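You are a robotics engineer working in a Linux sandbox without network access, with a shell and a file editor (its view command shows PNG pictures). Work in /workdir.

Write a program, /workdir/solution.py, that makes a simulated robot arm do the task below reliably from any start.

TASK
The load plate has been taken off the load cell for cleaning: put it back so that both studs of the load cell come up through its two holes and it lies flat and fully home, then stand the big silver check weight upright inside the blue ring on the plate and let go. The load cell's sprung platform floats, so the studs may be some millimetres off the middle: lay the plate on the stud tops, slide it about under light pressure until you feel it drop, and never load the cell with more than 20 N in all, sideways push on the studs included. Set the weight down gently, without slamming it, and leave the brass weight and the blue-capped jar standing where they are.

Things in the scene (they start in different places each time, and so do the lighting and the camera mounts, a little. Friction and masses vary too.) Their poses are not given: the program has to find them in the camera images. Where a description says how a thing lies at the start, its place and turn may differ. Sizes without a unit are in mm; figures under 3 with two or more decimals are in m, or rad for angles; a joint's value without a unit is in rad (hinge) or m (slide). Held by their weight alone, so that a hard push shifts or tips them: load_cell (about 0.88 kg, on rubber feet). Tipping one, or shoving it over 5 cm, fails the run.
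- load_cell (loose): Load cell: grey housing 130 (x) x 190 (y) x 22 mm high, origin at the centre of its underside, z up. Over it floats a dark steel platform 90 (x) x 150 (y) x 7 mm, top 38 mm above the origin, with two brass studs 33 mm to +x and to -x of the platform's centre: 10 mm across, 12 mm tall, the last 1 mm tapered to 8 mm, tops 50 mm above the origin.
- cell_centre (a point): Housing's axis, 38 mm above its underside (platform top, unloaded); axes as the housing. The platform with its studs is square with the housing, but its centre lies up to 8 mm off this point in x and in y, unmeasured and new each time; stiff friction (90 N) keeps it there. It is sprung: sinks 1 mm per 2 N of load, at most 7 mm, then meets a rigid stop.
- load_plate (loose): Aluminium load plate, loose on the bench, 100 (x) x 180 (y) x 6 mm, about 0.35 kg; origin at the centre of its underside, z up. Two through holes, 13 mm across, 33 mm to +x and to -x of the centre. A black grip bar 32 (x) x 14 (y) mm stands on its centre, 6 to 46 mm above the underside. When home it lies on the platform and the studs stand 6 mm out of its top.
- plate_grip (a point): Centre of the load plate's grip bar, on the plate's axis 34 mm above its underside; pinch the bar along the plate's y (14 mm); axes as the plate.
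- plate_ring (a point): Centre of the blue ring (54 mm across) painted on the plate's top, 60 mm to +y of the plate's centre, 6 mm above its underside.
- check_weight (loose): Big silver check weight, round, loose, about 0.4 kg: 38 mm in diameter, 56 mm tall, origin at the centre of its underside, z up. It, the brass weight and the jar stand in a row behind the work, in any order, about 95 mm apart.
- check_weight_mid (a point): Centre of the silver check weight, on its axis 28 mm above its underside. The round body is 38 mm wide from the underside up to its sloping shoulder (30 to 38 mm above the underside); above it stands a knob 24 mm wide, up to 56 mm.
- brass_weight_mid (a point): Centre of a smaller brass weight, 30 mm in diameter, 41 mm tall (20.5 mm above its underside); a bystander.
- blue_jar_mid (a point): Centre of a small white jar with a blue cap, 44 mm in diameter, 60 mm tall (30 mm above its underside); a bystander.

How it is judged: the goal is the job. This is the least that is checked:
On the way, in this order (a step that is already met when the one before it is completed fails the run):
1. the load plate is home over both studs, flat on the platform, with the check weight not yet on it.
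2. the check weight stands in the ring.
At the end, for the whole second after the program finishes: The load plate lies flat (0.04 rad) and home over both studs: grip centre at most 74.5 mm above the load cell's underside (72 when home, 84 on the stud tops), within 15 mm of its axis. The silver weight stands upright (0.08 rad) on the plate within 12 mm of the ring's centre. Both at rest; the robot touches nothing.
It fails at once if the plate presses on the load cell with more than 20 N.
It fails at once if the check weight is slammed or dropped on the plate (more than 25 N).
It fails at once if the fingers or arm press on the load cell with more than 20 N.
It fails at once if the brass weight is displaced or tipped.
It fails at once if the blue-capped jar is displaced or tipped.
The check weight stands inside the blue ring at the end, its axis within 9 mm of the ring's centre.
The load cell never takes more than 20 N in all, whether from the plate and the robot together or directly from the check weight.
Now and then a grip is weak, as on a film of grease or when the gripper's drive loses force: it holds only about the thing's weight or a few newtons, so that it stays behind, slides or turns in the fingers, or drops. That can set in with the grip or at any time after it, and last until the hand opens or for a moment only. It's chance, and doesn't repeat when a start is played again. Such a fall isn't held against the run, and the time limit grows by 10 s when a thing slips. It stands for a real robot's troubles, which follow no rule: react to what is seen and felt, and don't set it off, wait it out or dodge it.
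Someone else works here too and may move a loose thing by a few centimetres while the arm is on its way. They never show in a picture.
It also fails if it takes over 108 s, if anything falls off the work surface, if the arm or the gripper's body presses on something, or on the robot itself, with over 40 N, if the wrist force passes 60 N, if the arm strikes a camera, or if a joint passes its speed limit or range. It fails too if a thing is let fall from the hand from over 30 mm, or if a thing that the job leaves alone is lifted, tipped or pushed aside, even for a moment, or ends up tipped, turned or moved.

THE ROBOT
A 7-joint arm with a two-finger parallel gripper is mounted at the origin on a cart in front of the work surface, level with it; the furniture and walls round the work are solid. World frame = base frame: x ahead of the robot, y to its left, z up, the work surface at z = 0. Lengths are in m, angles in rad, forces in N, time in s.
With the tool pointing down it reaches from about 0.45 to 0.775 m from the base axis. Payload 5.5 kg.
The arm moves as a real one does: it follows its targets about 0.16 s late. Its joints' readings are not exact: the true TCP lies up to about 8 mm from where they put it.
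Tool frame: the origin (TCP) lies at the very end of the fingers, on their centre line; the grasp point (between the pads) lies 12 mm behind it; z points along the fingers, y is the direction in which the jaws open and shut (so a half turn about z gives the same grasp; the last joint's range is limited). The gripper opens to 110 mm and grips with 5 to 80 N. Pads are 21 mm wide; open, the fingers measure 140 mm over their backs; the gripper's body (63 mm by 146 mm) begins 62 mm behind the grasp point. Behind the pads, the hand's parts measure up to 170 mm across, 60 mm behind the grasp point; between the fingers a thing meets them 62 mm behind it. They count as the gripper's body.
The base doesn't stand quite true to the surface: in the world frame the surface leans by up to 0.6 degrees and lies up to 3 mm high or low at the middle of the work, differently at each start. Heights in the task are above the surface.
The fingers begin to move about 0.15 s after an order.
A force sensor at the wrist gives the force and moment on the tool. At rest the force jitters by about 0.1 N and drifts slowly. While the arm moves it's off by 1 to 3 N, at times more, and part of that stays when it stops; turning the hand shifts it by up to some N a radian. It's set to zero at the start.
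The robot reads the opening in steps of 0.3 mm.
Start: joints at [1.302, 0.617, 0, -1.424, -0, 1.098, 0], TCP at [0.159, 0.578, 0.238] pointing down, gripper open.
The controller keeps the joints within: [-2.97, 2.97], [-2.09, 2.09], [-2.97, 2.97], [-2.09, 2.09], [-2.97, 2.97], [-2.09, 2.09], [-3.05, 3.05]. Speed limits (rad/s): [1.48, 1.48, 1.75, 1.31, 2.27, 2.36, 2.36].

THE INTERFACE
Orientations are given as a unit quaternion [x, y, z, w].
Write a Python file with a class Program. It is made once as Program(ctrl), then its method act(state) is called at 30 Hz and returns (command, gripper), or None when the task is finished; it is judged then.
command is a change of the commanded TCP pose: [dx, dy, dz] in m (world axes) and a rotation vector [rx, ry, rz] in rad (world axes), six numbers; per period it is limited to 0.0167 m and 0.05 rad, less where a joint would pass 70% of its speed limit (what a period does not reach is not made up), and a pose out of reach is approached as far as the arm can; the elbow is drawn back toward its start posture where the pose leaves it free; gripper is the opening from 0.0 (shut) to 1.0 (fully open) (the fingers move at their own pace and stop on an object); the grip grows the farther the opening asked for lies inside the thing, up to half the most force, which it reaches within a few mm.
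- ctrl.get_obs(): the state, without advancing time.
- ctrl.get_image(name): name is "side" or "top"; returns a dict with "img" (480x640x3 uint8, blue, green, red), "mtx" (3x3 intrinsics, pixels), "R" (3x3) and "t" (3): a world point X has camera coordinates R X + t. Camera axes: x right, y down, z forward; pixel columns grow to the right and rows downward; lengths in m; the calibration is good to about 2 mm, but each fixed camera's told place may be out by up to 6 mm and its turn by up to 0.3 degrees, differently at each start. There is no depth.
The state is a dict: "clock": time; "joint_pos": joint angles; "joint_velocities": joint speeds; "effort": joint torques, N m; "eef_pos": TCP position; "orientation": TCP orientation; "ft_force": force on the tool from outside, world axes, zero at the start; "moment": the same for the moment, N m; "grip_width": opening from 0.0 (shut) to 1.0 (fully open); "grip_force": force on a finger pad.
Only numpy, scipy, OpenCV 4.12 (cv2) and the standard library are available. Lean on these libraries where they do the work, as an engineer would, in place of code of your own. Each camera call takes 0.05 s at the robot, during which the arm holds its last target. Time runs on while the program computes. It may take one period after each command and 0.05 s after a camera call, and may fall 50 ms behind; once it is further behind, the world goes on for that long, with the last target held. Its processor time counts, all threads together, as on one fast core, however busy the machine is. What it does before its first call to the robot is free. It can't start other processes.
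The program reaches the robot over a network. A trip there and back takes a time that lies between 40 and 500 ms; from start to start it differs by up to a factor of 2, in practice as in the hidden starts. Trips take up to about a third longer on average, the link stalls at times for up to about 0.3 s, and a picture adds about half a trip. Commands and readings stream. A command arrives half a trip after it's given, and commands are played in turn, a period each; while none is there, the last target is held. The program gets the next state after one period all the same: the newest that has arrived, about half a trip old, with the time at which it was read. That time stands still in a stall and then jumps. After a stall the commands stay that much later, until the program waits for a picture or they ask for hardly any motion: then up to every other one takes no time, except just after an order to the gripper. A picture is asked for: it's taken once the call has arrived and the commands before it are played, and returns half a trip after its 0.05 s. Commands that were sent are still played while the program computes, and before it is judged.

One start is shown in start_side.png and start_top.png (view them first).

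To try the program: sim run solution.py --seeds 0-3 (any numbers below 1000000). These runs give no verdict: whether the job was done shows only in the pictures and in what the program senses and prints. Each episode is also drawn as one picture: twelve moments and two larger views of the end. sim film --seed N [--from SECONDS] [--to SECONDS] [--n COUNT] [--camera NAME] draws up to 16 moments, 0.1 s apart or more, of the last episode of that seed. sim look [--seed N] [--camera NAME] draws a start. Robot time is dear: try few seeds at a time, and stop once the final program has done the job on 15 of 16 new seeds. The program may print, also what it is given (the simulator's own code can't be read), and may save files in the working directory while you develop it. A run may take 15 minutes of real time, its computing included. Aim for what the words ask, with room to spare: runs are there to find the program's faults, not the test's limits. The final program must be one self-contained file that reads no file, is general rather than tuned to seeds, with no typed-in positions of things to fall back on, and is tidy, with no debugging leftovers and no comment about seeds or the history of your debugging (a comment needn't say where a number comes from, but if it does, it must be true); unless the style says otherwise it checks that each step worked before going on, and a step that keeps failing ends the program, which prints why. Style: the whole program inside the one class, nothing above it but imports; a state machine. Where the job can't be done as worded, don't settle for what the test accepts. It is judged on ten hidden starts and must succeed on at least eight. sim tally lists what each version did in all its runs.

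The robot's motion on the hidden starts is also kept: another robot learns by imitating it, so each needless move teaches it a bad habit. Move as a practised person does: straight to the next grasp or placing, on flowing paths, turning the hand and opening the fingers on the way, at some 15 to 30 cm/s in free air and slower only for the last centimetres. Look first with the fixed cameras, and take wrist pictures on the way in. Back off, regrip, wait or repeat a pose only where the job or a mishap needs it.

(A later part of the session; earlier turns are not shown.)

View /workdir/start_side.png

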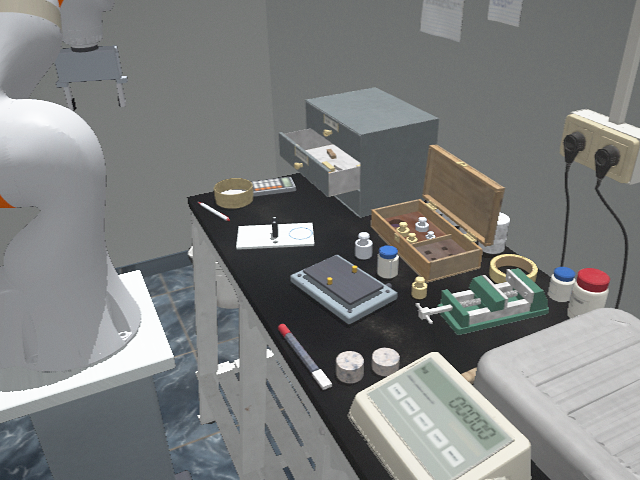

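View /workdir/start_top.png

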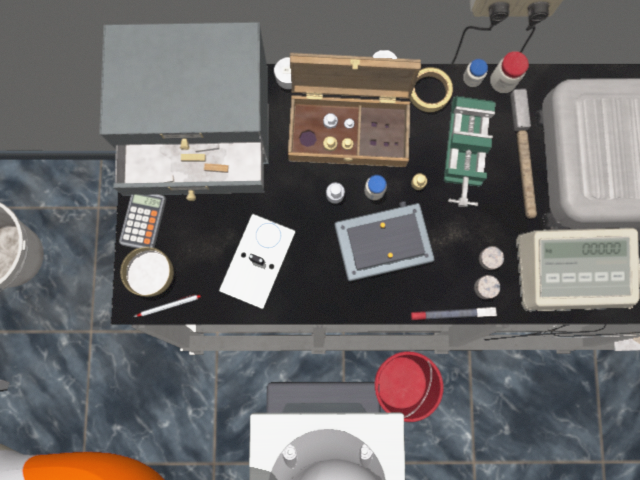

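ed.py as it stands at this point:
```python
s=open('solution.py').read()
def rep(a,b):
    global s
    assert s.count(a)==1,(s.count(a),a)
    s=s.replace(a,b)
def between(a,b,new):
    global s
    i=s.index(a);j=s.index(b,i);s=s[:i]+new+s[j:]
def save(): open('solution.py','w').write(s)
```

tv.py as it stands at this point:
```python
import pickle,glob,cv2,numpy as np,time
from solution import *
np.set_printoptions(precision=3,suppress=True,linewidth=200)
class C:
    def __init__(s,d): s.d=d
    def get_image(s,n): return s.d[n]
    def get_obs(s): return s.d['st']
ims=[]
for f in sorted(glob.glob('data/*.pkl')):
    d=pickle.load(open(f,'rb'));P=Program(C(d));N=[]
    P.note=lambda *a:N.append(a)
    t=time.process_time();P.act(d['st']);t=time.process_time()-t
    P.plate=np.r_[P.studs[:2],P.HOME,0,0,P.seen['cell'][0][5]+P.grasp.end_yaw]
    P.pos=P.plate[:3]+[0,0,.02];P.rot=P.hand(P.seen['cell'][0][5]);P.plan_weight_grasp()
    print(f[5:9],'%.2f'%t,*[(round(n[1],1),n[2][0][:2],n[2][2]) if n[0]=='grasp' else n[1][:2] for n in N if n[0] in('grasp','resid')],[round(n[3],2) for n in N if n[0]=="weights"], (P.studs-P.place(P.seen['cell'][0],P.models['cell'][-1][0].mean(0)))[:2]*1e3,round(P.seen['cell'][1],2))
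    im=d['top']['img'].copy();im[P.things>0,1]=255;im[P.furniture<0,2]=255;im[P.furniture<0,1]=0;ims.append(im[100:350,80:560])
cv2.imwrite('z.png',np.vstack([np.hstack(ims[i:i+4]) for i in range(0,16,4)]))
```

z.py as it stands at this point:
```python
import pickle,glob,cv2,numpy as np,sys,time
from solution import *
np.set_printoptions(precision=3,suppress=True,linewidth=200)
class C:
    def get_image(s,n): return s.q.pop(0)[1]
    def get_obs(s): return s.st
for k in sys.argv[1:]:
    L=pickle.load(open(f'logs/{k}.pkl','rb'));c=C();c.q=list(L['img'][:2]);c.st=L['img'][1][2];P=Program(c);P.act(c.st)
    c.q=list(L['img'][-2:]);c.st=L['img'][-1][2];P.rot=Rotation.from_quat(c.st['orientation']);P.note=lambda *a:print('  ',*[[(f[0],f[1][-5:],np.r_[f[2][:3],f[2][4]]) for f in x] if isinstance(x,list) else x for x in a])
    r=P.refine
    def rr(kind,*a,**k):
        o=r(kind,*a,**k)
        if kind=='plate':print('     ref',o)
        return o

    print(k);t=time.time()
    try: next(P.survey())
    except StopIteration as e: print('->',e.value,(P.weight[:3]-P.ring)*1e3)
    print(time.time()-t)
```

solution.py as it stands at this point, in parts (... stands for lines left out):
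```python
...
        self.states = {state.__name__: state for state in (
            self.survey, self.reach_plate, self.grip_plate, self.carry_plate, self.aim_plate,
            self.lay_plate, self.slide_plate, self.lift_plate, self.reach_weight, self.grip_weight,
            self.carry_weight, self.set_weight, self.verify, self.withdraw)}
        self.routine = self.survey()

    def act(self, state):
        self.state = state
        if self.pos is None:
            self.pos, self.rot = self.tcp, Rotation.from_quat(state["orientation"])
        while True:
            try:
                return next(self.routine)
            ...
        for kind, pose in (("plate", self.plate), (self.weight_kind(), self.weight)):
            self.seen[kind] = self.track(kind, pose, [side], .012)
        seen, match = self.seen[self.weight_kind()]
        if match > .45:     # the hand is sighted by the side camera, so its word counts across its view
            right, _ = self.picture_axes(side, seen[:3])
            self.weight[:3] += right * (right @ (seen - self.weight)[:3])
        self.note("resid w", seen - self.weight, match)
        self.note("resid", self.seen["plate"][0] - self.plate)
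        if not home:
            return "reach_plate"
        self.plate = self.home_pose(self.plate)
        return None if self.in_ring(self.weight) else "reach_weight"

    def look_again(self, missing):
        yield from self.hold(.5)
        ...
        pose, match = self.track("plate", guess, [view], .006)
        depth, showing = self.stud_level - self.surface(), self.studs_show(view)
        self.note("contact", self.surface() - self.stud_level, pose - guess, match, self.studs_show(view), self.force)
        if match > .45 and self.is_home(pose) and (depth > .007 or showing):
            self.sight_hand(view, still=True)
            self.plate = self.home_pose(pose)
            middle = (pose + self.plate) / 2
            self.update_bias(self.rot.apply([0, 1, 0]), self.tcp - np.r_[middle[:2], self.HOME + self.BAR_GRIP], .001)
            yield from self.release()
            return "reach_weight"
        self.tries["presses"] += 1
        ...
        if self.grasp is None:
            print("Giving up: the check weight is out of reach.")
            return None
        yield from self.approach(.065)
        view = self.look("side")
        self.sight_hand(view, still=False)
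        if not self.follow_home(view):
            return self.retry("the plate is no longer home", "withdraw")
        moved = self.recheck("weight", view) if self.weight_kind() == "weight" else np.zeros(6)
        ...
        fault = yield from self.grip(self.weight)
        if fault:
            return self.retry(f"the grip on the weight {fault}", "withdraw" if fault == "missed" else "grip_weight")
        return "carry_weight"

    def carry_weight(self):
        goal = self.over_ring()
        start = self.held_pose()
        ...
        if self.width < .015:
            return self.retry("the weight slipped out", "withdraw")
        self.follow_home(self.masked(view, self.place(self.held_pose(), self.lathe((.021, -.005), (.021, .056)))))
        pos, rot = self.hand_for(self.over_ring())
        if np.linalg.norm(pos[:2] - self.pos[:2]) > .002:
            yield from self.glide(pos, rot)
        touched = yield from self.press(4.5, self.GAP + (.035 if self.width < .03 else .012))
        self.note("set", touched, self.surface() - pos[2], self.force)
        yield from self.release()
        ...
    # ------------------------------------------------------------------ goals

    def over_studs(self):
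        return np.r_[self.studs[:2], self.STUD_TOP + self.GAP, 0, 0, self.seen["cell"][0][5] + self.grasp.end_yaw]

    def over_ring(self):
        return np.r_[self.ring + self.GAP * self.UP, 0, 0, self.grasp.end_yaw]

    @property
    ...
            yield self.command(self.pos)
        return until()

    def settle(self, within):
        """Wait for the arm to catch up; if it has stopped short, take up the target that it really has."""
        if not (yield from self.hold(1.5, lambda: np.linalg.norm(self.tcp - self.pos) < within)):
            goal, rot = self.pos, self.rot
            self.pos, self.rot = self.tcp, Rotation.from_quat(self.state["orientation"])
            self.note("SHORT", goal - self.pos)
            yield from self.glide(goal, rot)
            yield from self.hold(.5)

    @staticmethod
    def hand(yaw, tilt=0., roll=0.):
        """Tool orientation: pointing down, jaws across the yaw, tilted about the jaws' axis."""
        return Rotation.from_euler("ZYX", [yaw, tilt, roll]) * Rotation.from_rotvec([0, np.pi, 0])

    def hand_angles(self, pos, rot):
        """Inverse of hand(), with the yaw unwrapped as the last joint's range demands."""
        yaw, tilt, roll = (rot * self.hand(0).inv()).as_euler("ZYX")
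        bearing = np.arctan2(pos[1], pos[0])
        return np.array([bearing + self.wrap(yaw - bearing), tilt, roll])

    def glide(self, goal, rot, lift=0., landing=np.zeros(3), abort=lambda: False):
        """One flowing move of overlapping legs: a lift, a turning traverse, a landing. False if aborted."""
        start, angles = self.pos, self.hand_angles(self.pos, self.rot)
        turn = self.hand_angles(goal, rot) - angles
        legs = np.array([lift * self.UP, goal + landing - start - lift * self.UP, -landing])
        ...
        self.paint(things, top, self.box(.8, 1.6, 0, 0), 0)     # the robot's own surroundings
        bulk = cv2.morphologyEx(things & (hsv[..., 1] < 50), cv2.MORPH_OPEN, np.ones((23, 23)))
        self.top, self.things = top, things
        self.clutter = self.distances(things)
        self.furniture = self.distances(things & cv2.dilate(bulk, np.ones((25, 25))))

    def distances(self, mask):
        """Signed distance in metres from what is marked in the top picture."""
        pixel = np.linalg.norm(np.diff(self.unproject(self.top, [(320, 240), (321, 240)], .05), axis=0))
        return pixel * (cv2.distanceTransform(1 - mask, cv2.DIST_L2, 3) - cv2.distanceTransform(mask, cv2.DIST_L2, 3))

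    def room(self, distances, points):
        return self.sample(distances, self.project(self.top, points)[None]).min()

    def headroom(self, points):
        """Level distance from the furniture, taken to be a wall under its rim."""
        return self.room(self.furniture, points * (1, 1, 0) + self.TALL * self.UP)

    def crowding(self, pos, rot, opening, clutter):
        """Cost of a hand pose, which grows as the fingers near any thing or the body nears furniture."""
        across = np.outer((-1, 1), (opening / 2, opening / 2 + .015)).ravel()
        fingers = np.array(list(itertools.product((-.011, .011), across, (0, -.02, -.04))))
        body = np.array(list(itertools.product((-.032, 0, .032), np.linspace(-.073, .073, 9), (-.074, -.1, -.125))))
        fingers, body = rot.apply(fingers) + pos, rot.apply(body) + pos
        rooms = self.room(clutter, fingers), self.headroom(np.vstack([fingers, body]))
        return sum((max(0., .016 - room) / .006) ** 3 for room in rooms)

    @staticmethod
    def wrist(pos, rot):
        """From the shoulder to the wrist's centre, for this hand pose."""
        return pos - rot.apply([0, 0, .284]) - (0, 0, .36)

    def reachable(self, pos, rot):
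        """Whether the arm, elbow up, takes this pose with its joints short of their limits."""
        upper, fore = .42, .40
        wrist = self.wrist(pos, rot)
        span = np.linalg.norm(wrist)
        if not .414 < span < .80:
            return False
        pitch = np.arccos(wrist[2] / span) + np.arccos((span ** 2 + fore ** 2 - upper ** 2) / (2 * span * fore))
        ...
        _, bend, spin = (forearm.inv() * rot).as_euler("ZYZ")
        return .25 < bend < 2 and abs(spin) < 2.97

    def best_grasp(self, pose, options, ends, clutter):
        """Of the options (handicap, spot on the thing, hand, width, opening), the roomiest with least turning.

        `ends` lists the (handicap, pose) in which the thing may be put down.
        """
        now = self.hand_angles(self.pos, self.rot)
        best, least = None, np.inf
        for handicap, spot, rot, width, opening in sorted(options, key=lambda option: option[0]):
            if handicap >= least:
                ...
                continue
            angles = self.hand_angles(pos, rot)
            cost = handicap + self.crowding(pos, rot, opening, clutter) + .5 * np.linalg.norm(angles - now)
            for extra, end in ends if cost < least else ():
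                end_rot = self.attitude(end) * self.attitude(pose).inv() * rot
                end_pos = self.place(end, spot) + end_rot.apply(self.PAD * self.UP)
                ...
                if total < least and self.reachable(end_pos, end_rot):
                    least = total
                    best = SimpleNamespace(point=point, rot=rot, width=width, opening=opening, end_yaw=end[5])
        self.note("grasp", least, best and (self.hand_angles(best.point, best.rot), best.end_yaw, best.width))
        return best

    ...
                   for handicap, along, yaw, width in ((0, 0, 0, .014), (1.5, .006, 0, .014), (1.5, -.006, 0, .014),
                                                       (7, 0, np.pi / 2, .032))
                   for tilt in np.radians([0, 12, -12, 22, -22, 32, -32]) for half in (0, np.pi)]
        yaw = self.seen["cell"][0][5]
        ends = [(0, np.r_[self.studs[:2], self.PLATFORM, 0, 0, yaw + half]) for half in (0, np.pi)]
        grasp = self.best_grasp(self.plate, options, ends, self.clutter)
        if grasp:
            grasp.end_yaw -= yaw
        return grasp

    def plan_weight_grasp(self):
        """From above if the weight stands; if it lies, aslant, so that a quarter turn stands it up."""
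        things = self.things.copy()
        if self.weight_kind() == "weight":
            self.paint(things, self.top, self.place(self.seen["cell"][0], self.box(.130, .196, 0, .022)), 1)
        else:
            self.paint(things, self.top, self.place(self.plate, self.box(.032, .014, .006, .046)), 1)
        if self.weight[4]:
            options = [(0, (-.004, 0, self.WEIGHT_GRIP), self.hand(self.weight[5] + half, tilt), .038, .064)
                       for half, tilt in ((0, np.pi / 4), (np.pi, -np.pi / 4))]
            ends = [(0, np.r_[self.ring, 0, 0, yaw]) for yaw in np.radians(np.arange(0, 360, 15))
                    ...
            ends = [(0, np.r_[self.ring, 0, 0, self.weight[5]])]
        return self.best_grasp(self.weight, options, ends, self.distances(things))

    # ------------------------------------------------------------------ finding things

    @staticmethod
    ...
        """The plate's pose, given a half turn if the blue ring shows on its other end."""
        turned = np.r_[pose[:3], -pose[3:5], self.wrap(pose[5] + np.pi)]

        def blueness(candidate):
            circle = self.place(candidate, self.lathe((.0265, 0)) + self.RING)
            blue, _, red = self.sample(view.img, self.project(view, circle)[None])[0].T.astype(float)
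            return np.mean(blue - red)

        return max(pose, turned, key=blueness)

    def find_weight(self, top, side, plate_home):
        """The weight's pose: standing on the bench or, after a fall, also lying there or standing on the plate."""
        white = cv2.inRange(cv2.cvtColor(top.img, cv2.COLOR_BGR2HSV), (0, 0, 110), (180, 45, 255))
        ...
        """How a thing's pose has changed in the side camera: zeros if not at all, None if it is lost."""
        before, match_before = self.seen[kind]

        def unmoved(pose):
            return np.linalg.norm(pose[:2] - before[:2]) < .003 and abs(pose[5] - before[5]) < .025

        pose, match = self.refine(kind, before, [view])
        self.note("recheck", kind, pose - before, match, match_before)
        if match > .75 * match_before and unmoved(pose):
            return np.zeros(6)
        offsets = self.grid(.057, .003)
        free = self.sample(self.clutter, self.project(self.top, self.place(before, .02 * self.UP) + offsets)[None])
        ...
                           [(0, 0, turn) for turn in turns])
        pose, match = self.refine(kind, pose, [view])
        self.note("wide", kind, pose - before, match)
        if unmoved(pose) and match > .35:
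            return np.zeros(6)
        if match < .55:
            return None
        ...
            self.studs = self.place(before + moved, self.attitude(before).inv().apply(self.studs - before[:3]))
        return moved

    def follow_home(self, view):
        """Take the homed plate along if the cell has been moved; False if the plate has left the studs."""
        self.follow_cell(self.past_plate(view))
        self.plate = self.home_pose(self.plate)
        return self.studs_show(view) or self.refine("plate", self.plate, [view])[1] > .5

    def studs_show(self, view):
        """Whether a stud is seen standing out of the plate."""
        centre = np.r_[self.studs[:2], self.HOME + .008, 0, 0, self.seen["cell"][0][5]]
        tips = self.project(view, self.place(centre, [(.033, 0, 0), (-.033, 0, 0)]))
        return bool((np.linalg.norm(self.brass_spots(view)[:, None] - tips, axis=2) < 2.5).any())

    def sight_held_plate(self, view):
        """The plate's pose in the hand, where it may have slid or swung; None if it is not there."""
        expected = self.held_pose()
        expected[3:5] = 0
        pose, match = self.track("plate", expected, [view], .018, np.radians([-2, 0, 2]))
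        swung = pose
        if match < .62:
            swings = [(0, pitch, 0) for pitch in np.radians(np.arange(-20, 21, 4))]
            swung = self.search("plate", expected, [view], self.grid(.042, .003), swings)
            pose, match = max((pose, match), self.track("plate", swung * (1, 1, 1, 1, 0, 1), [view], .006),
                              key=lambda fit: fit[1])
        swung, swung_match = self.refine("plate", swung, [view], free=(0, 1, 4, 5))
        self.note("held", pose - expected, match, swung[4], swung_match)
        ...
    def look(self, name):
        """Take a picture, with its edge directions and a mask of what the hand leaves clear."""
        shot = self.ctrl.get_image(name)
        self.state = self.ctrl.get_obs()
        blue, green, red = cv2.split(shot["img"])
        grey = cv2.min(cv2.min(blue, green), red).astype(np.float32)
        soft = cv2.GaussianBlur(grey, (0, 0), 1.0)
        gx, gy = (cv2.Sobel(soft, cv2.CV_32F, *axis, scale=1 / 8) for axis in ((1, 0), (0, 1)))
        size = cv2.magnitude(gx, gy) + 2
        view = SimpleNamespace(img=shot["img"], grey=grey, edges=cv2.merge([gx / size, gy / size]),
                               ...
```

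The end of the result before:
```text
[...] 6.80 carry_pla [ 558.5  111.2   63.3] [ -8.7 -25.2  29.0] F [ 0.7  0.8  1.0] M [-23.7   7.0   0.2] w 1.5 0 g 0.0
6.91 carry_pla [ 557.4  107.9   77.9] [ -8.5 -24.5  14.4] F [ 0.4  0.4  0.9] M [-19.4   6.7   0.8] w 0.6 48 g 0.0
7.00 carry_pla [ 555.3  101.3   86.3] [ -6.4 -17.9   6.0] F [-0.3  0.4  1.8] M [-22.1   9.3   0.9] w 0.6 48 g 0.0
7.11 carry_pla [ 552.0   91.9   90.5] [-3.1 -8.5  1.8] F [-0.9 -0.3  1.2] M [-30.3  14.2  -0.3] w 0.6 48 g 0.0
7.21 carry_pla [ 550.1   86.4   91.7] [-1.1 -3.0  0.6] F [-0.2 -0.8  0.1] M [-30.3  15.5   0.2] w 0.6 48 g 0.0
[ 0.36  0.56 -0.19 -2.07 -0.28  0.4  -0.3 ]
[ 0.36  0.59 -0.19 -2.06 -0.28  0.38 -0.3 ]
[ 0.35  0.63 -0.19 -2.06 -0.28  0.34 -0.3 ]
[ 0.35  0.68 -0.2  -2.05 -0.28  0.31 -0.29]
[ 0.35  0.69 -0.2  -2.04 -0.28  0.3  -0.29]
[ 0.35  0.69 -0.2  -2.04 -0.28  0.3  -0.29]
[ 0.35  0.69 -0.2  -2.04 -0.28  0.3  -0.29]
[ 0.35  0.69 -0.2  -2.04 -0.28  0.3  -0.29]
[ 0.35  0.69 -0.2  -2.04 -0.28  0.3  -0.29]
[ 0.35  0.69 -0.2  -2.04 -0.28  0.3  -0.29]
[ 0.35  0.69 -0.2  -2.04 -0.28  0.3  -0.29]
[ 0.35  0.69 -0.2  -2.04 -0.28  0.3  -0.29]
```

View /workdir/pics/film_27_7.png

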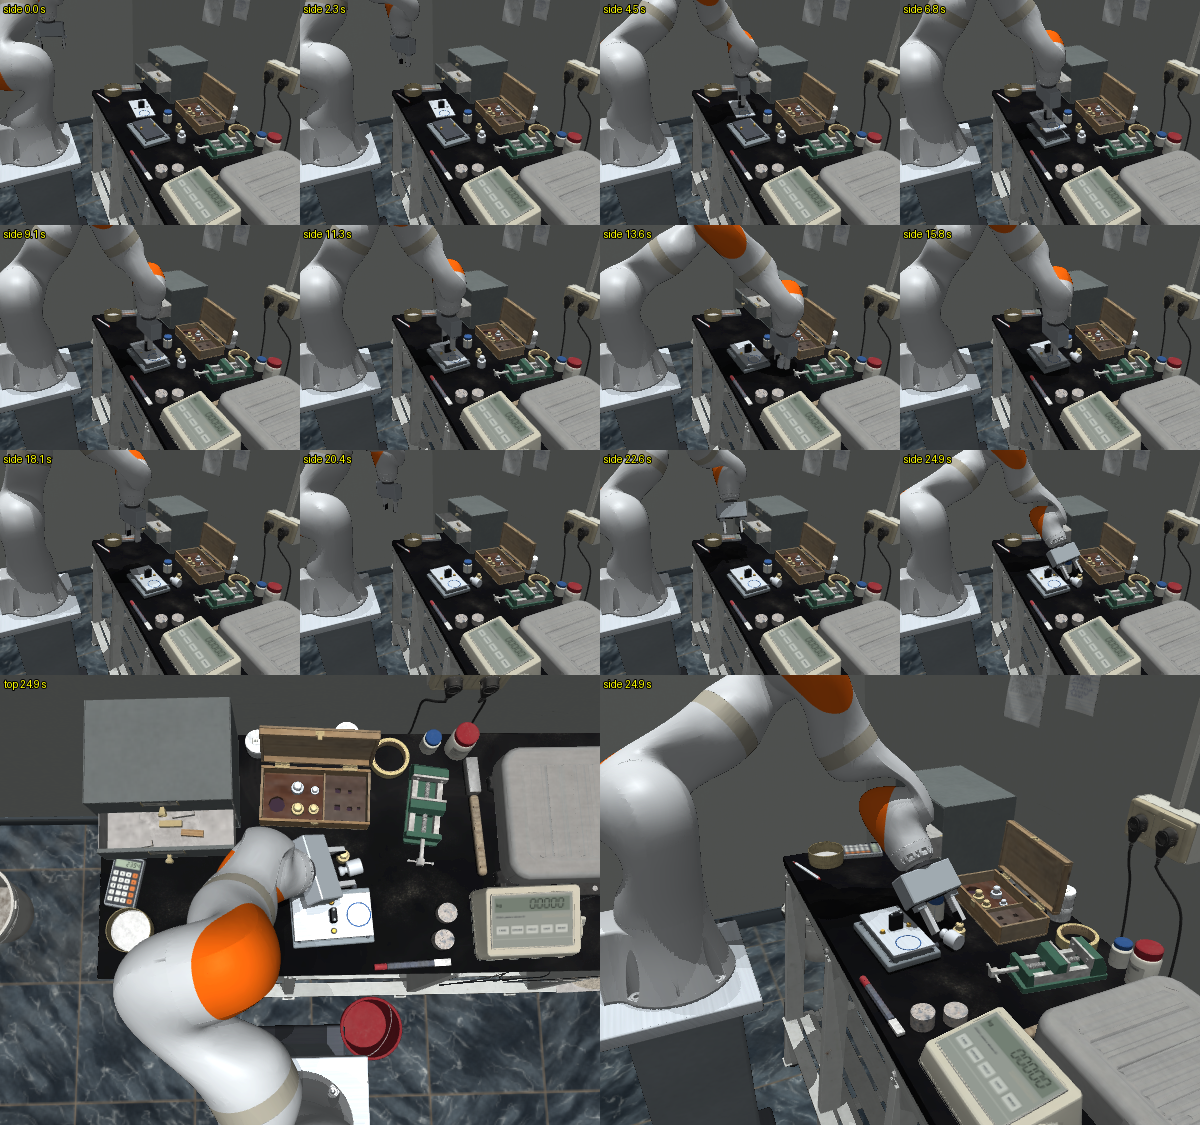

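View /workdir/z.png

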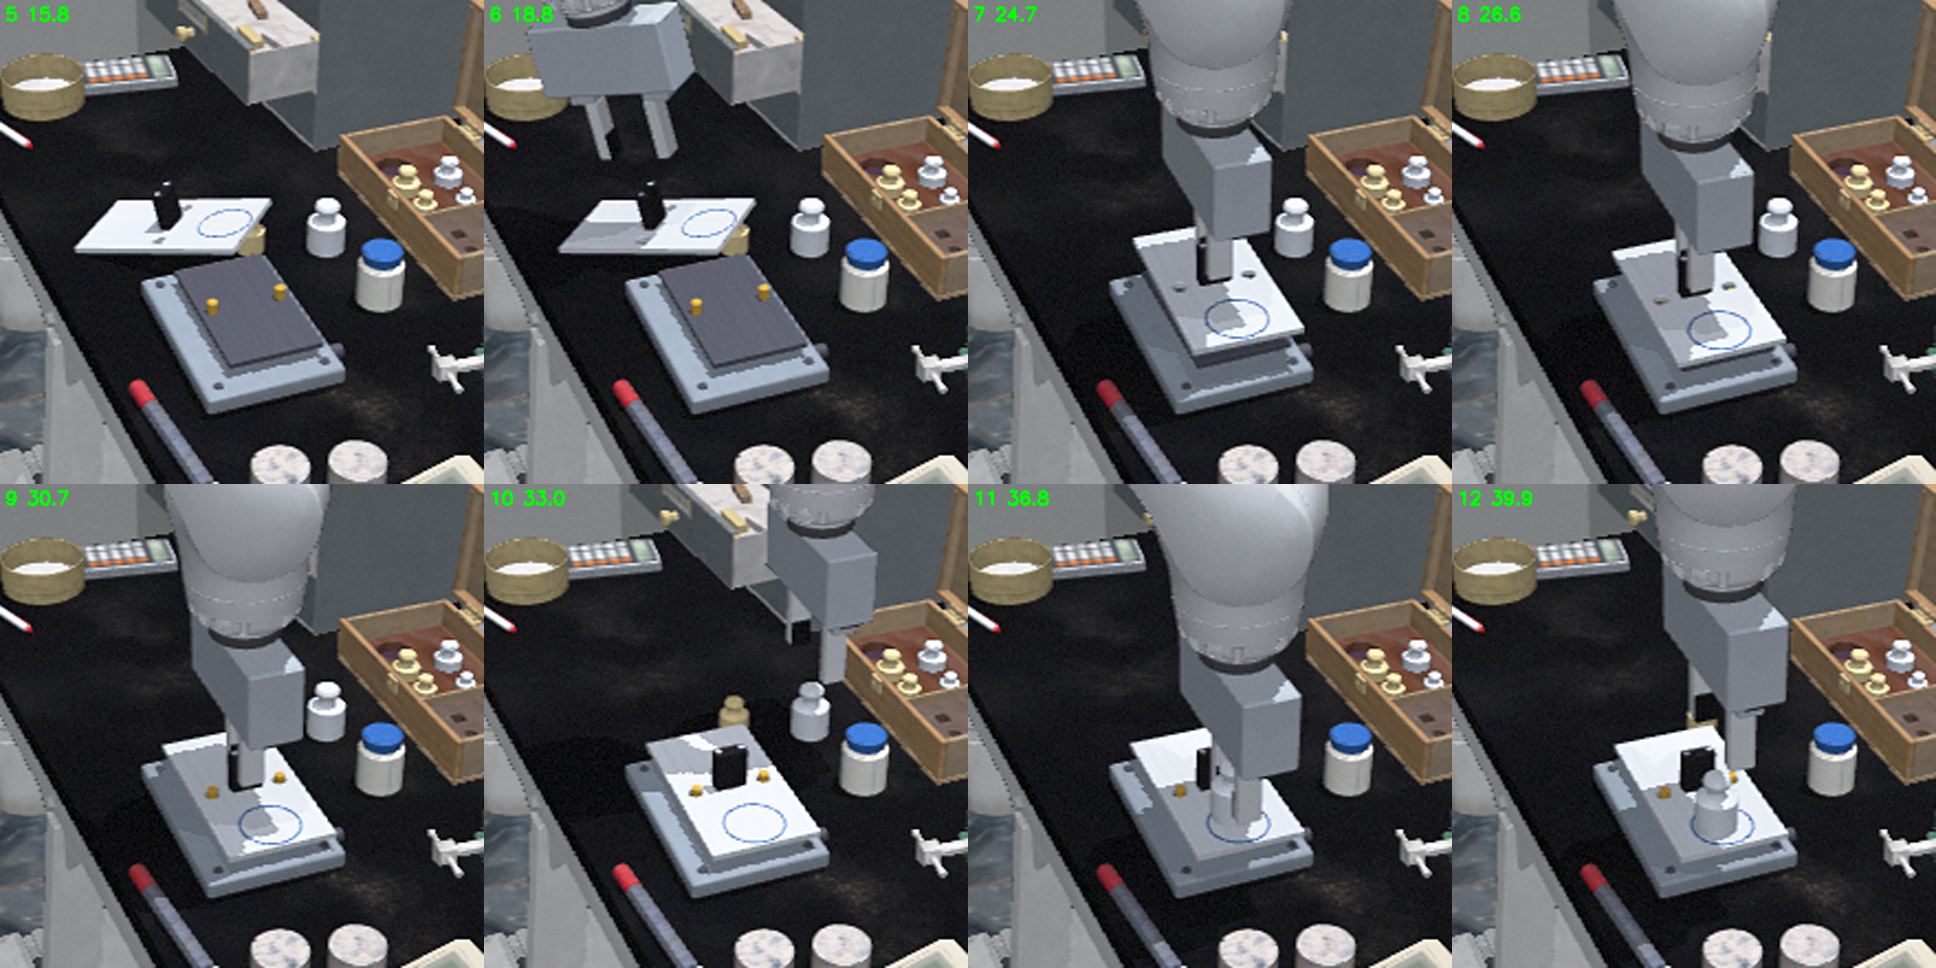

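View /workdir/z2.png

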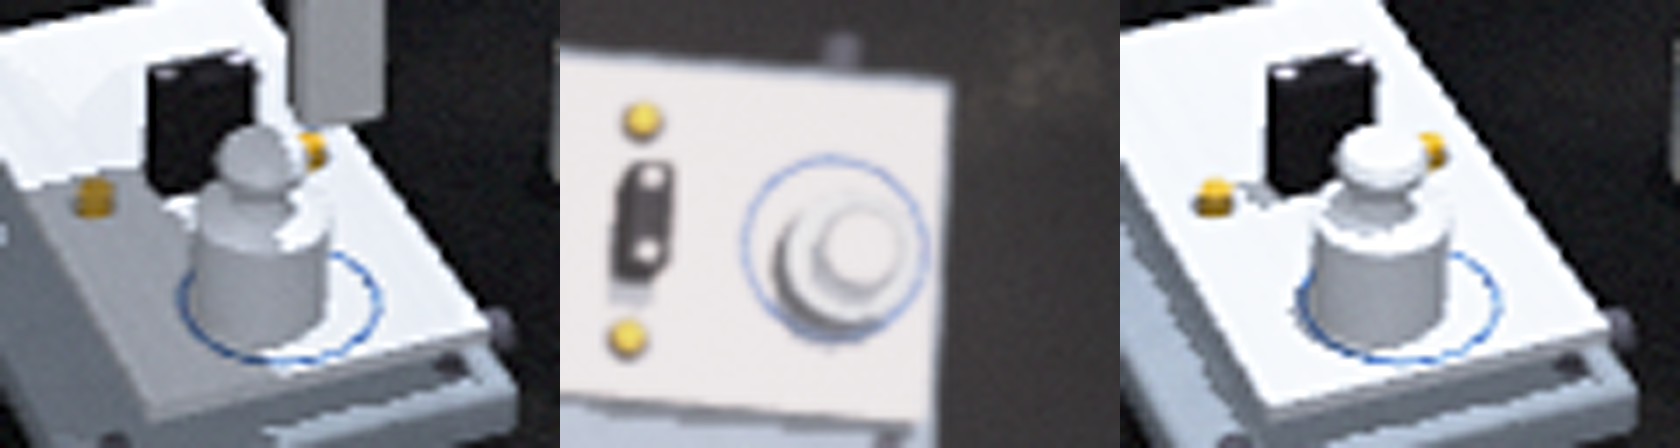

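```bash
cd /workdir; python3 - <<'E'
from ed import *
# ring seen directly
between('    def follow_home(','    def studs_show','''    def follow_home(self, view):
        """Bring the homed plate's pose in line with the cell and the ring; False if it has left the studs."""
        moved = self.follow_cell(self.past_plate(view))
        if moved is not None and moved.any():
            self.plate = self.home_pose(self.plate)
        offsets = self.grid(.008, .001)
        blueness = self.ring_blueness(self.plate, view, offsets)
        self.note("ring", offsets[blueness.argmax()], blueness.max(), np.median(blueness))
        if blueness.max() > np.median(blueness) + .03:
            self.plate[:3] += offsets[blueness.argmax()]
            return True
        return self.studs_show(view)

    def ring_blueness(self, plate, view, offsets=np.zeros((1, 3))):
        """How blue the picture is along the ring, for each offset of the plate's pose."""
        turn = np.linspace(0, 2 * np.pi, 72, endpoint=False)
        circle = self.place(plate, self.RING + .0262 * np.c_[np.cos(turn), np.sin(turn), 0 * turn])
        pixels = self.project(view, offsets[:, None] + circle)
        blue, _, red = cv2.split(self.sample(view.img, pixels).astype(np.float32))
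        clear = self.sample(view.clear, pixels)
        return (clear * (blue - red) / (blue + red + 40)).sum(axis=1) / np.maximum(clear.sum(axis=1), 24)

''')
between('''
        def blueness(candidate)''','    def find_weight','''        return max(pose, turned, key=lambda candidate: self.ring_blueness(candidate, view)[0])

''')
rep('''        self.plate = self.home_pose(self.plate)
        return None if''','''        self.plate = self.home_pose(self.plate)
        self.follow_home(side)
        return None if''')
rep('''        if match > .45:     # the hand is sighted by the side camera, so its word counts across its view
            right, _ = self.picture_axes(side, seen[:3])
            self.weight[:3] += right * (right @ (seen - self.weight)[:3])
''','''        if match > .45:     # the side camera, which also sights the hand, has the say across its view
            gap, (right, _) = (seen - self.weight)[:3], self.picture_axes(side, seen[:3])
            self.weight[:3] += .4 * gap + .6 * right * (right @ gap)
''')
rep('''        yield from self.approach(.065)
        view = self.look("side")
        self.sight_hand(view, still=False)''','''        yield from self.approach(.065)
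        yield from self.settle(.003)
        view = self.look("side")
        self.sight_hand(view, still=True)''')
rep('''        pos, rot = self.hand_for(self.over_ring())
        if np.linalg.norm(pos[:2] - self.pos[:2]) > .002:
            yield from self.glide(pos, rot)
''','''        self.sight_hand(view, still=True)
        pos, rot = self.hand_for(self.over_ring())
        self.note("ring fix", pos - self.pos)
        yield from self.glide(np.r_[pos[:2], self.pos[2] - .003], rot)
''')
rep("self.GAP + (.035 if self.width < .03 else .012))","self.GAP + (.035 if self.width < .03 else .010))")
rep('''        if match > .45 and self.is_home(pose) and (depth > .007 or showing):''','''        fits = match > .45 and self.is_home(pose)
        if (fits and (showing or depth > .007)) or (showing and depth > .009):''')
rep("middle = (pose + self.plate) / 2","middle = (pose + self.plate) / 2 if fits else self.plate")
rep('''        if match > .75 * match_before and unmoved(pose):
''','''        if match > .75 * match_before and (unmoved(pose) or self.match(kind, before, view)[0] > .85 * match):
''')
rep('''        if unmoved(pose) and match > .35:
''','''        if match > .35 and (unmoved(pose) or self.match(kind, before, view)[0] > .85 * match):
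''')
between('''        def unmoved(pose):''','''        pose, match = self.refine(kind, before''','''        def unmoved(pose, match):
            return (self.match(kind, before, view)[0] > .85 * match
                    or np.linalg.norm(pose[:2] - before[:2]) < .003 and abs(pose[5] - before[5]) < .025)

''')
rep("if match > .75 * match_before and (unmoved(pose) or self.match(kind, before, view)[0] > .85 * match):","if match > .75 * match_before and unmoved(pose, match):")
rep("if match > .35 and (unmoved(pose) or self.match(kind, before, view)[0] > .85 * match):","if match > .35 and unmoved(pose, match):")
# settle / resync
between('    def settle(','    @staticmethod\n    def hand(','''    def settle(self, within):
        """Wait for the arm to catch up; if a joint's limit has cut the move short, make up the rest."""
        began = self.state["clock"]

        def arrived():
            return np.linalg.norm(self.tcp - self.pos) < within

        yield from self.hold(2, lambda: arrived() or (self.at_rest() and self.state["clock"] > began + 1))
        if not arrived():
            goal, rot = self.pos, self.rot
            self.adopt_pose()
            self.note("SHORT", goal - self.pos)
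            yield from self.glide(goal, rot)
            yield from self.hold(1, arrived)

    def at_rest(self):
        return np.abs(self.state["joint_velocities"]).max() < .01

    def adopt_pose(self):
        """Take the arm's pose for its target."""
        self.pos, self.rot = self.tcp, Rotation.from_quat(self.state["orientation"])

''')
rep('''            self.pos, self.rot = self.tcp, Rotation.from_quat(state["orientation"])
        while''','''            self.adopt_pose()
        while''')
rep('''        self.state = self.ctrl.get_obs()
''','''        self.state = self.ctrl.get_obs()
        if self.at_rest() and np.linalg.norm(self.tcp - self.pos) > .0008:
            self.note("ADOPT", self.tcp - self.pos)
            self.adopt_pose()
''')
rep("wrist = self.wrist(pos, rot)","wrist = self.wrist(pos + self.bias, rot)")
rep(".414 < span",".423 < span")
# crowding
between('    def headroom(','    @staticmethod\n    def wrist','''    def headroom(self, points):
        """Level distance from the furniture, taken to be a wall under its rim."""
        return self.room(self.furniture, points * (1, 1, 0) + self.TALL * self.UP)

    def crowding(self, pos, rot, opening, clutter=None):
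        """Cost of a hand pose, which grows as its low parts near any thing or its higher parts near furniture."""
        across = np.outer((-1, 1), (opening / 2, opening / 2 + .015)).ravel()
        fingers = itertools.product((-.011, .011), across, (0, -.02, -.04, -.06))
        body = itertools.product((-.032, 0, .032), np.linspace(-.073, .073, 9), (-.074, -.1, -.125, -.15))
        points = rot.apply(np.vstack([*fingers, *body, self.lathe((.05, -.18), (.06, -.22))])) + pos
        rooms = [self.headroom(points[points[:, 2] < self.TALL + .02])]
        if clutter is not None:
            rooms.append(self.room(clutter, points[points[:, 2] < max(self.CARRY, pos[2] + .04)]))
        return sum((max(0., .016 - room) / .006) ** 3 for room in rooms)

''')
rep("pose, options, ends, clutter):","pose, options, ends, clutter, worst=45):")
rep("best, least = None, np.inf","best, least = None, worst")
between('''        `ends` lists''','''        now = self.hand_angles''','''        `ends` lists the poses in which the thing may be put down. None if no grasp costs less than `worst`.
        """
''')
between('''            for extra, end in ends''','''        self.note("grasp"''','''            for end in ends if cost < least else ():
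                end_rot = self.attitude(end) * self.attitude(pose).inv() * rot
                end_pos = self.place(end, spot) + end_rot.apply(self.PAD * self.UP)
                total = cost + .6 * np.linalg.norm(self.hand_angles(end_pos, end_rot) - angles)
                if total < least and self.reachable(end_pos, end_rot):
                    total += self.crowding(end_pos, end_rot, opening)
                    if total < least:
                        least = total
                        best = SimpleNamespace(point=point, rot=rot, width=width, opening=opening, end=end.copy())
''')
rep("best.end_yaw, best.width","best.end[5], best.width")
between('''        yaw = self.seen["cell"][0][5]
        ends''','''    def plan_weight_grasp''','''        ends = [np.r_[self.studs[:2], self.PLATFORM, 0, 0, self.seen["cell"][0][5] + half] for half in (0, np.pi)]
        return self.best_grasp(self.plate, options, ends, self.clutter)

''')
between('''        if self.weight[4]:
            options''','''    # ------------------------------------------------------------------ finding''','''        clutter = self.distances(things)
        if not self.weight[4]:
            yaw = self.hand_angles(self.pos, self.rot)[0]
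            options = [(8 * abs(tilt), self.WEIGHT_GRIP * self.UP, self.hand(yaw + turn, tilt), .038, .064)
                       for tilt in np.radians([0, 15, -15, 28, -28]) for turn in np.radians(np.arange(-120, 121, 15))]
            return self.best_grasp(self.weight, options, [np.r_[self.ring, 0, 0, self.weight[5]]], clutter)

        def across(tilt):
            return [(0, (-.004, 0, self.WEIGHT_GRIP), self.hand(self.weight[5] + half, sign * tilt), .038, .060)
                    for half, sign in ((0, 1), (np.pi, -1))]

        yaws = [yaw for yaw in np.radians(np.arange(0, 360, 15)) if np.sin(yaw - self.plate[5]) < .1]
        aslant = self.best_grasp(self.weight, across(np.pi / 4), [np.r_[self.ring, 0, 0, yaw] for yaw in yaws],
                                 clutter, worst=8)
        if aslant:
            return aslant
        bearings = np.radians(np.arange(-25, 30, 3))
        places = .49 * np.c_[np.cos(bearings), np.sin(bearings), 0 * bearings] + .019 * self.UP
        bearing, place = max(zip(bearings, places), key=lambda pair: self.room(clutter, pair[1][None]))
        away = bearing + np.pi / 2 * np.sign(place[1] - self.studs[1])
        return self.best_grasp(self.weight, across(0), [np.r_[place, 0, np.pi / 2, away]], clutter)

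''')
rep('''        """From above if the weight stands; if it lies, aslant, so that a quarter turn stands it up."""''','''        """From above if the weight stands. If it lies: aslant, so that a quarter turn stands it up,
        or, where there is no room for that, from above, to lay it down in the open first."""''')
rep('''        return np.r_[self.studs[:2], self.STUD_TOP + self.GAP, 0, 0, self.seen["cell"][0][5] + self.grasp.end_yaw]''','''        return self.home_pose(self.grasp.end) + np.r_[(self.STUD_TOP + self.GAP - self.HOME) * self.UP, 0, 0, 0]''')
rep("0, 0, self.grasp.end_yaw]","0, 0, self.grasp.end[5]]")
rep('''        return "carry_weight"

''','''        return "clear_weight" if self.grasp.end[4] else "carry_weight"

    def clear_weight(self):
        """Lay a fallen weight down where the hand has room to stand it up."""
        pos, rot = self.hand_for(self.grasp.end)
        yield from self.glide(pos + .003 * self.UP, rot, lift=.1, landing=.097 * self.UP, abort=self.lost_grip)
        yield from self.settle(.002)
        return self.retry("the weight lay too close to other things", "withdraw")

''')
rep("            self.carry_weight, self.set_weight","            self.clear_weight, self.carry_weight, self.set_weight")
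save()
E
sed -i 's/P.plate=np.r_.*/P.plate=P.home_pose(P.grasp.end)/' tv.py; python3 tv.py | sed 's/np.float..//g;s/array//g' | cut -c1-100; sed -i 's/P.rot=Rotation.from_quat(c.st\[.orientation.\]);/P.state=c.st;P.adopt_pose();/' z.py; python3 z.py 29198 19851 21197 20605 8071| grep -E "^->|ring"
(cat solution.py devtail.py; echo "FAULT=('carry_weight',.55,8)") > dev2.py;  sim run dev2.py --seeds 7
```

```text
c0_1 0.43 [ 0.    -0.001] ((0.9), ([-0.079,  0.   ]), 0.014) ((0.3), ([-0.304,  0.   ]), 0.038) [(0.
c10_ 0.28 [-0.001  0.003] ((0.7), ([-0.123,  0.   ]), 0.014) ((0.0), ([-0.183,  0.   ]), 0.038) [(0.
c11_ 0.29 [-0.001  0.001] ((0.6), ([0.826, 0.   ]), 0.014) ((0.0), ([0.191, 0.   ]), 0.038) [(0.31),
c12_ 0.29 [-0.002 -0.005] ((0.8), ([0.101, 0.   ]), 0.014) ((1.3), ([-1.202,  0.   ]), 0.038) [(0.36
c13_ 0.32 [0. 0.] ((1.2), ([1.578, 0.   ]), 0.014) ((0.8), ([-1.697,  0.   ]), 0.038) [(0.36), (0.82
c14_ 0.29 [ 0.    -0.004] ((0.6), ([0.214, 0.   ]), 0.014) ((2.9), ([-0.339, -0.262]), 0.038) [(0.33
c15_ 0.31 [0.003 0.001] ((0.9), ([0.583, 0.   ]), 0.014) ((0.5), ([0.805, 0.   ]), 0.038) [(0.34), (
c1_2 0.33 [-0.     0.003] ((5.3), ([ 0.501, -0.209]), 0.014) ((4.2), ([0.276, 0.   ]), 0.038) [(0.36
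c2_2 0.33 [0.001 0.002] ((0.8), ([0.091, 0.   ]), 0.014) ((0.0), ([-0.205,  0.   ]), 0.038) [(0.35),
c3_1 0.31 [ 0.001 -0.002] ((2.9), ([1.981, 0.209]), 0.014) ((0.0), ([0.043, 0.   ]), 0.038) [(0.37),
c4_2 0.29 [-0.001  0.001] ((0.8), ([0.057, 0.   ]), 0.014) ((0.4), ([0.577, 0.   ]), 0.038) [(0.35),
c5_2 0.28 [-0.     0.007] ((0.7), ([0.159, 0.   ]), 0.014) ((2.9), ([ 0.41 , -0.262]), 0.038) [(0.35
c6_2 0.30 [0.001 0.003] ((0.8), ([-0.114,  0.   ]), 0.014) ((0.0), ([0.063, 0.   ]), 0.038) [(0.4), 
c7_8 0.29 [ 0.001 -0.   ] ((2.0), ([ 1.283, -0.209]), 0.014) ((0.0), ([-0.095,  0.   ]), 0.038) [(0.
c8_1 0.33 [-0.    -0.003] ((0.6), ([0.688, 0.   ]), 0.014) ((0.0), ([0.141, 0.   ]), 0.038) [(0.34),
c9_2 0.29 [-0.002 -0.001] ((0.6), ([0.417, 0.   ]), 0.014) ((0.0), ([0.212, 0.   ]), 0.038) [(0.35),
   ring [-0.002 -0.003  0.   ] 0.07627966 0.03418867
-> reach_weight [ 3.968  8.513 -2.   ]
   ring [ 0.    -0.004  0.   ] 0.103091806 0.032256972
-> None [ 1.584  4.653 -2.   ]
   ring [-0.002 -0.003  0.   ] 0.06203252 0.018074261
-> None [ 1.214  3.4   -2.   ]
   ring [-0.004 -0.004  0.   ] 0.10128215 0.016598977
-> None [-2.269 -3.113 -2.   ]
   ring [ 0.    -0.004  0.   ] 0.1286518 0.0414799
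-> reach_weight [-11.539  -4.058  -2.   ]
seed 7: ran (58.18 s, 0.52 s of it while the program computed)
  peaks (forces smoothed over 0.04 s; joint_speed as a share of its limit): {'wrist_N': 44.9, 'joint_speed': 0.69}
  printed:
       0.37 survey [ 0.467  -0.0818  0.044 ] [0.53   0.1542 0.     0.     0.     3.0275] [ 0.586  -0.1855  0.      0.      0.      0.    ] False
       0.37 grasp 0.814 (array([-0.1141,  0.    ,  0.    ]), np.float64(3.204141897054632), 0.014)
    0.37 reach_plate
       3.86 hand -0.0039 -0.0092 0.5384
       3.86 recheck cell [ 0.     -0.      0.      0.      0.     -0.0005] 0.8331 0.8292
       3.86 recheck plate [-0.0002  0.      0.      0.      0.     -0.001 ] 0.8322 0.8673
    3.86 grip_plate
       5.12 grip 0.0138 40.0302 [-0.0029  0.0012  0.    ]
    5.12 carry_plate
    6.86 aim_plate
       7.32 held [-0.0017  0.      0.      0.      0.     -0.0029] 0.8085 0.0052 0.812
       7.32 recheck cell [-0.0003 -0.0001  0.      0.      0.      0.0019] 0.8058 0.8292
    7.48 lay_plate
       8.97 contact -0.0024 [0.0071 0.0126 0.     0.     0.     0.0077] 0.7585 False [-0.5125  2.7169  7.0475]
       8.97 on tops [-0.0008 -0.0035  0.      0.      0.     -0.0046] 0.7801
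       8.97 recheck cell [-0.0003 -0.0001  0.      0.      0.      0.003 ] 0.8018 0.8292
    8.97 slide_plate
       9.37 slid -0.0032 [ 0.4602  2.0591 -0.3186] [-0.0003 -0.0011]
    9.37 lay_plate
       10.59 contact -0.011 [ 0.0001 -0.0001  0.      0.      0.      0.0114] 0.7806 True [-1.2565 -0.8396  7.7882]
       10.59 hand -0.0027 -0.0009 0.6635
       10.93 grasp 0.0 (array([0.073, 0.   , 0.   ]), np.float64(0.0), 0.038)
    10.93 reach_weight
       13.12 hand -0.0027 -0.001 0.5206
       13.12 recheck cell [-0.0003 -0.0001  0.      0.      0.      0.0016] 0.7898 0.8292
       13.12 ring [0. 0. 0.] 0.15324222 0.06485495
       13.12 recheck weight [-0.0001 -0.      0.      0.      0.      0.    ] 0.7146 0.798
    13.12 grip_weight
       14.39 grip 0.0362 39.923 [-0.0013  0.0031 -0.0024]
    14.39 carry_weight
    INJECTED
    16.7 s: the weight slipped out.
    16.73 withdraw
       20.60 recheck cell [-0.0001  0.0001  0.      0.      0.      0.0018] 0.7946 0.8292
       20.60 survey [ 0.467  -0.0818  0.044 ] [ 0.467  -0.0822  0.0363 -0.     -0.     -3.0717] [ 0.5768 -0.1975  0.019   0.      1.5708  5.2691] True
       20.60 recheck cell [-0.0001  0.0001  0.      0.      0.      0.0018] 0.7946 0.8292
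       20.60 ring [0. 0. 0.] 0.14989153 0.04059692
       20.60 grasp 8 None
       20.60 grasp 2.5174 (array([-1.0141,  0.    ,  0.    ]), np.float64(1.9198621771937625), 0.038)
    20.60 reach_weight
       24.95 hand -0.0023 -0.0012 0.4766
       24.95 recheck cell [-0.0004 -0.0001  0.      0.      0.      0.0026] 0.7883 0.8292
       24.95 ring [0. 0. 0.] 0.15636581 0.06575436
       24.95 recheck weight [ 0.0001 -0.0003  0.      0.      0.     -0.0038] 0.6564 0.6986
    24.95 grip_weight
       26.24 grip 0.0362 40.0034 [-0.0009  0.0028 -0.0025]
    26.24 clear_weight
    30.8 s: the weight lay too close to other things.
    30.82 withdraw
       34.08 recheck cell [-0.0001  0.0001  0.      0.      0.      0.0021] 0.7963 0.8292
       34.08 survey [ 0.467  -0.0818  0.044 ] [ 0.467  -0.0822  0.0363 -0.     -0.     -3.0716] [0.4636 0.1655 0.019  0.     1.5708 1.919 ] True
       34.08 recheck cell [-0.0001  0.0001  0.      0.      0.      0.0021] 0.7963 0.8292
       34.08 ring [0. 0. 0.] 0.15004589 0.040547874
       34.08 grasp 8 None
       34.08 grasp 0.71 (array([1.919, 0.   , 0.   ]), np.float64(1.9198621771937625), 0.038)
    34.08 reach_weight
       36.65 hand -0.0038 -0.0017 0.4336
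       36.65 recheck cell [-0.0001  0.0001  0.      0.      0.      0.0026] 0.7931 0.8292
       36.65 ring [0. 0. 0.] 0.1518992 0.04180691
       36.65 recheck weight [-0.     -0.0004  0.      0.      0.      0.0125] 0.7334 0.7481
    36.65 grip_weight
       37.98 grip 0.0362 40.0015 [-0.0029  0.0026 -0.0026]
    37.98 clear_weight
    39.0 s: the weight lay too close to other things.
    38.98 withdraw
       41.95 recheck cell [-0.      0.0001  0.      0.      0.      0.0017] 0.7962 0.8292
       41.95 survey [ 0.467  -0.0818  0.044 ] [ 0.467  -0.0822  0.0363 -0.     -0.     -3.0721] [0.4668 0.1649 0.019  0.     1.5708 1.9389] True
       41.95 recheck cell [-0.      0.0001  0.      0.      0.      0.0017] 0.7962 0.8292
       41.95 ring [0. 0. 0.] 0.15012306 0.04084386
       41.95 grasp 8 None
       41.95 grasp 0.7308 (array([1.9389, 0.    , 0.    ]), np.float64(1.9198621771937625), 0.038)
    41.95 reach_weight
       44.97 hand -0.0037 -0.0017 0.4364
       44.97 recheck cell [-0.0001  0.      0.      0.      0.      0.002 ] 0.7934 0.8292
       44.97 ring [0. 0. 0.] 0.15164545 0.041825846
       44.97 recheck weight [-0.0002 -0.0005  0.      0.      0.      0.0011] 0.7329 0.7439
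    44.97 grip_weight
       46.23 grip 0.0362 39.9994 [-0.003   0.0026 -0.0026]
    46.23 clear_weight
    47.9 s: the weight lay too close to other things.
    47.87 withdraw
       51.00 recheck cell [0.     0.0001 0.     0.     0.     0.0019] 0.796 0.8292
       51.00 survey [ 0.467  -0.0818  0.044 ] [ 0.4671 -0.0822  0.0363 -0.     -0.     -3.0712] [0.4611 0.1681 0.019  0.     1.5708 1.9167] True
       51.00 recheck cell [0.     0.0001 0.     0.     0.     0.002 ] 0.7958 0.8292
       51.00 ring [0. 0. 0.] 0.150491 0.041057464
       51.00 grasp 8 None
       51.00 grasp 0.7102 (array([1.9167, 0.    , 0.    ]), np.float64(1.9198621771937625), 0.038)
    51.00 reach_weight
       53.58 hand -0.0034 -0.002 0.4206
       53.58 recheck cell [-0.      0.0001  0.      0.      0.      0.0021] 0.7941 0.8292
       53.58 ring [0. 0. 0.] 0.1523095 0.041599154
       53.58 recheck weight [-0.0002 -0.0008  0.      0.      0.      0.0032] 0.7305 0.7441
    53.58 grip_weight
       54.95 grip 0.0362 40.0001 [-0.0028  0.0024 -0.0029]
    54.95 clear_weight
    Giving up: the weight lay too close to other things (4 times).
    log 2211
seed 7 drawn, picture: /workdir/pics/film_28_7.png
1 run
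```

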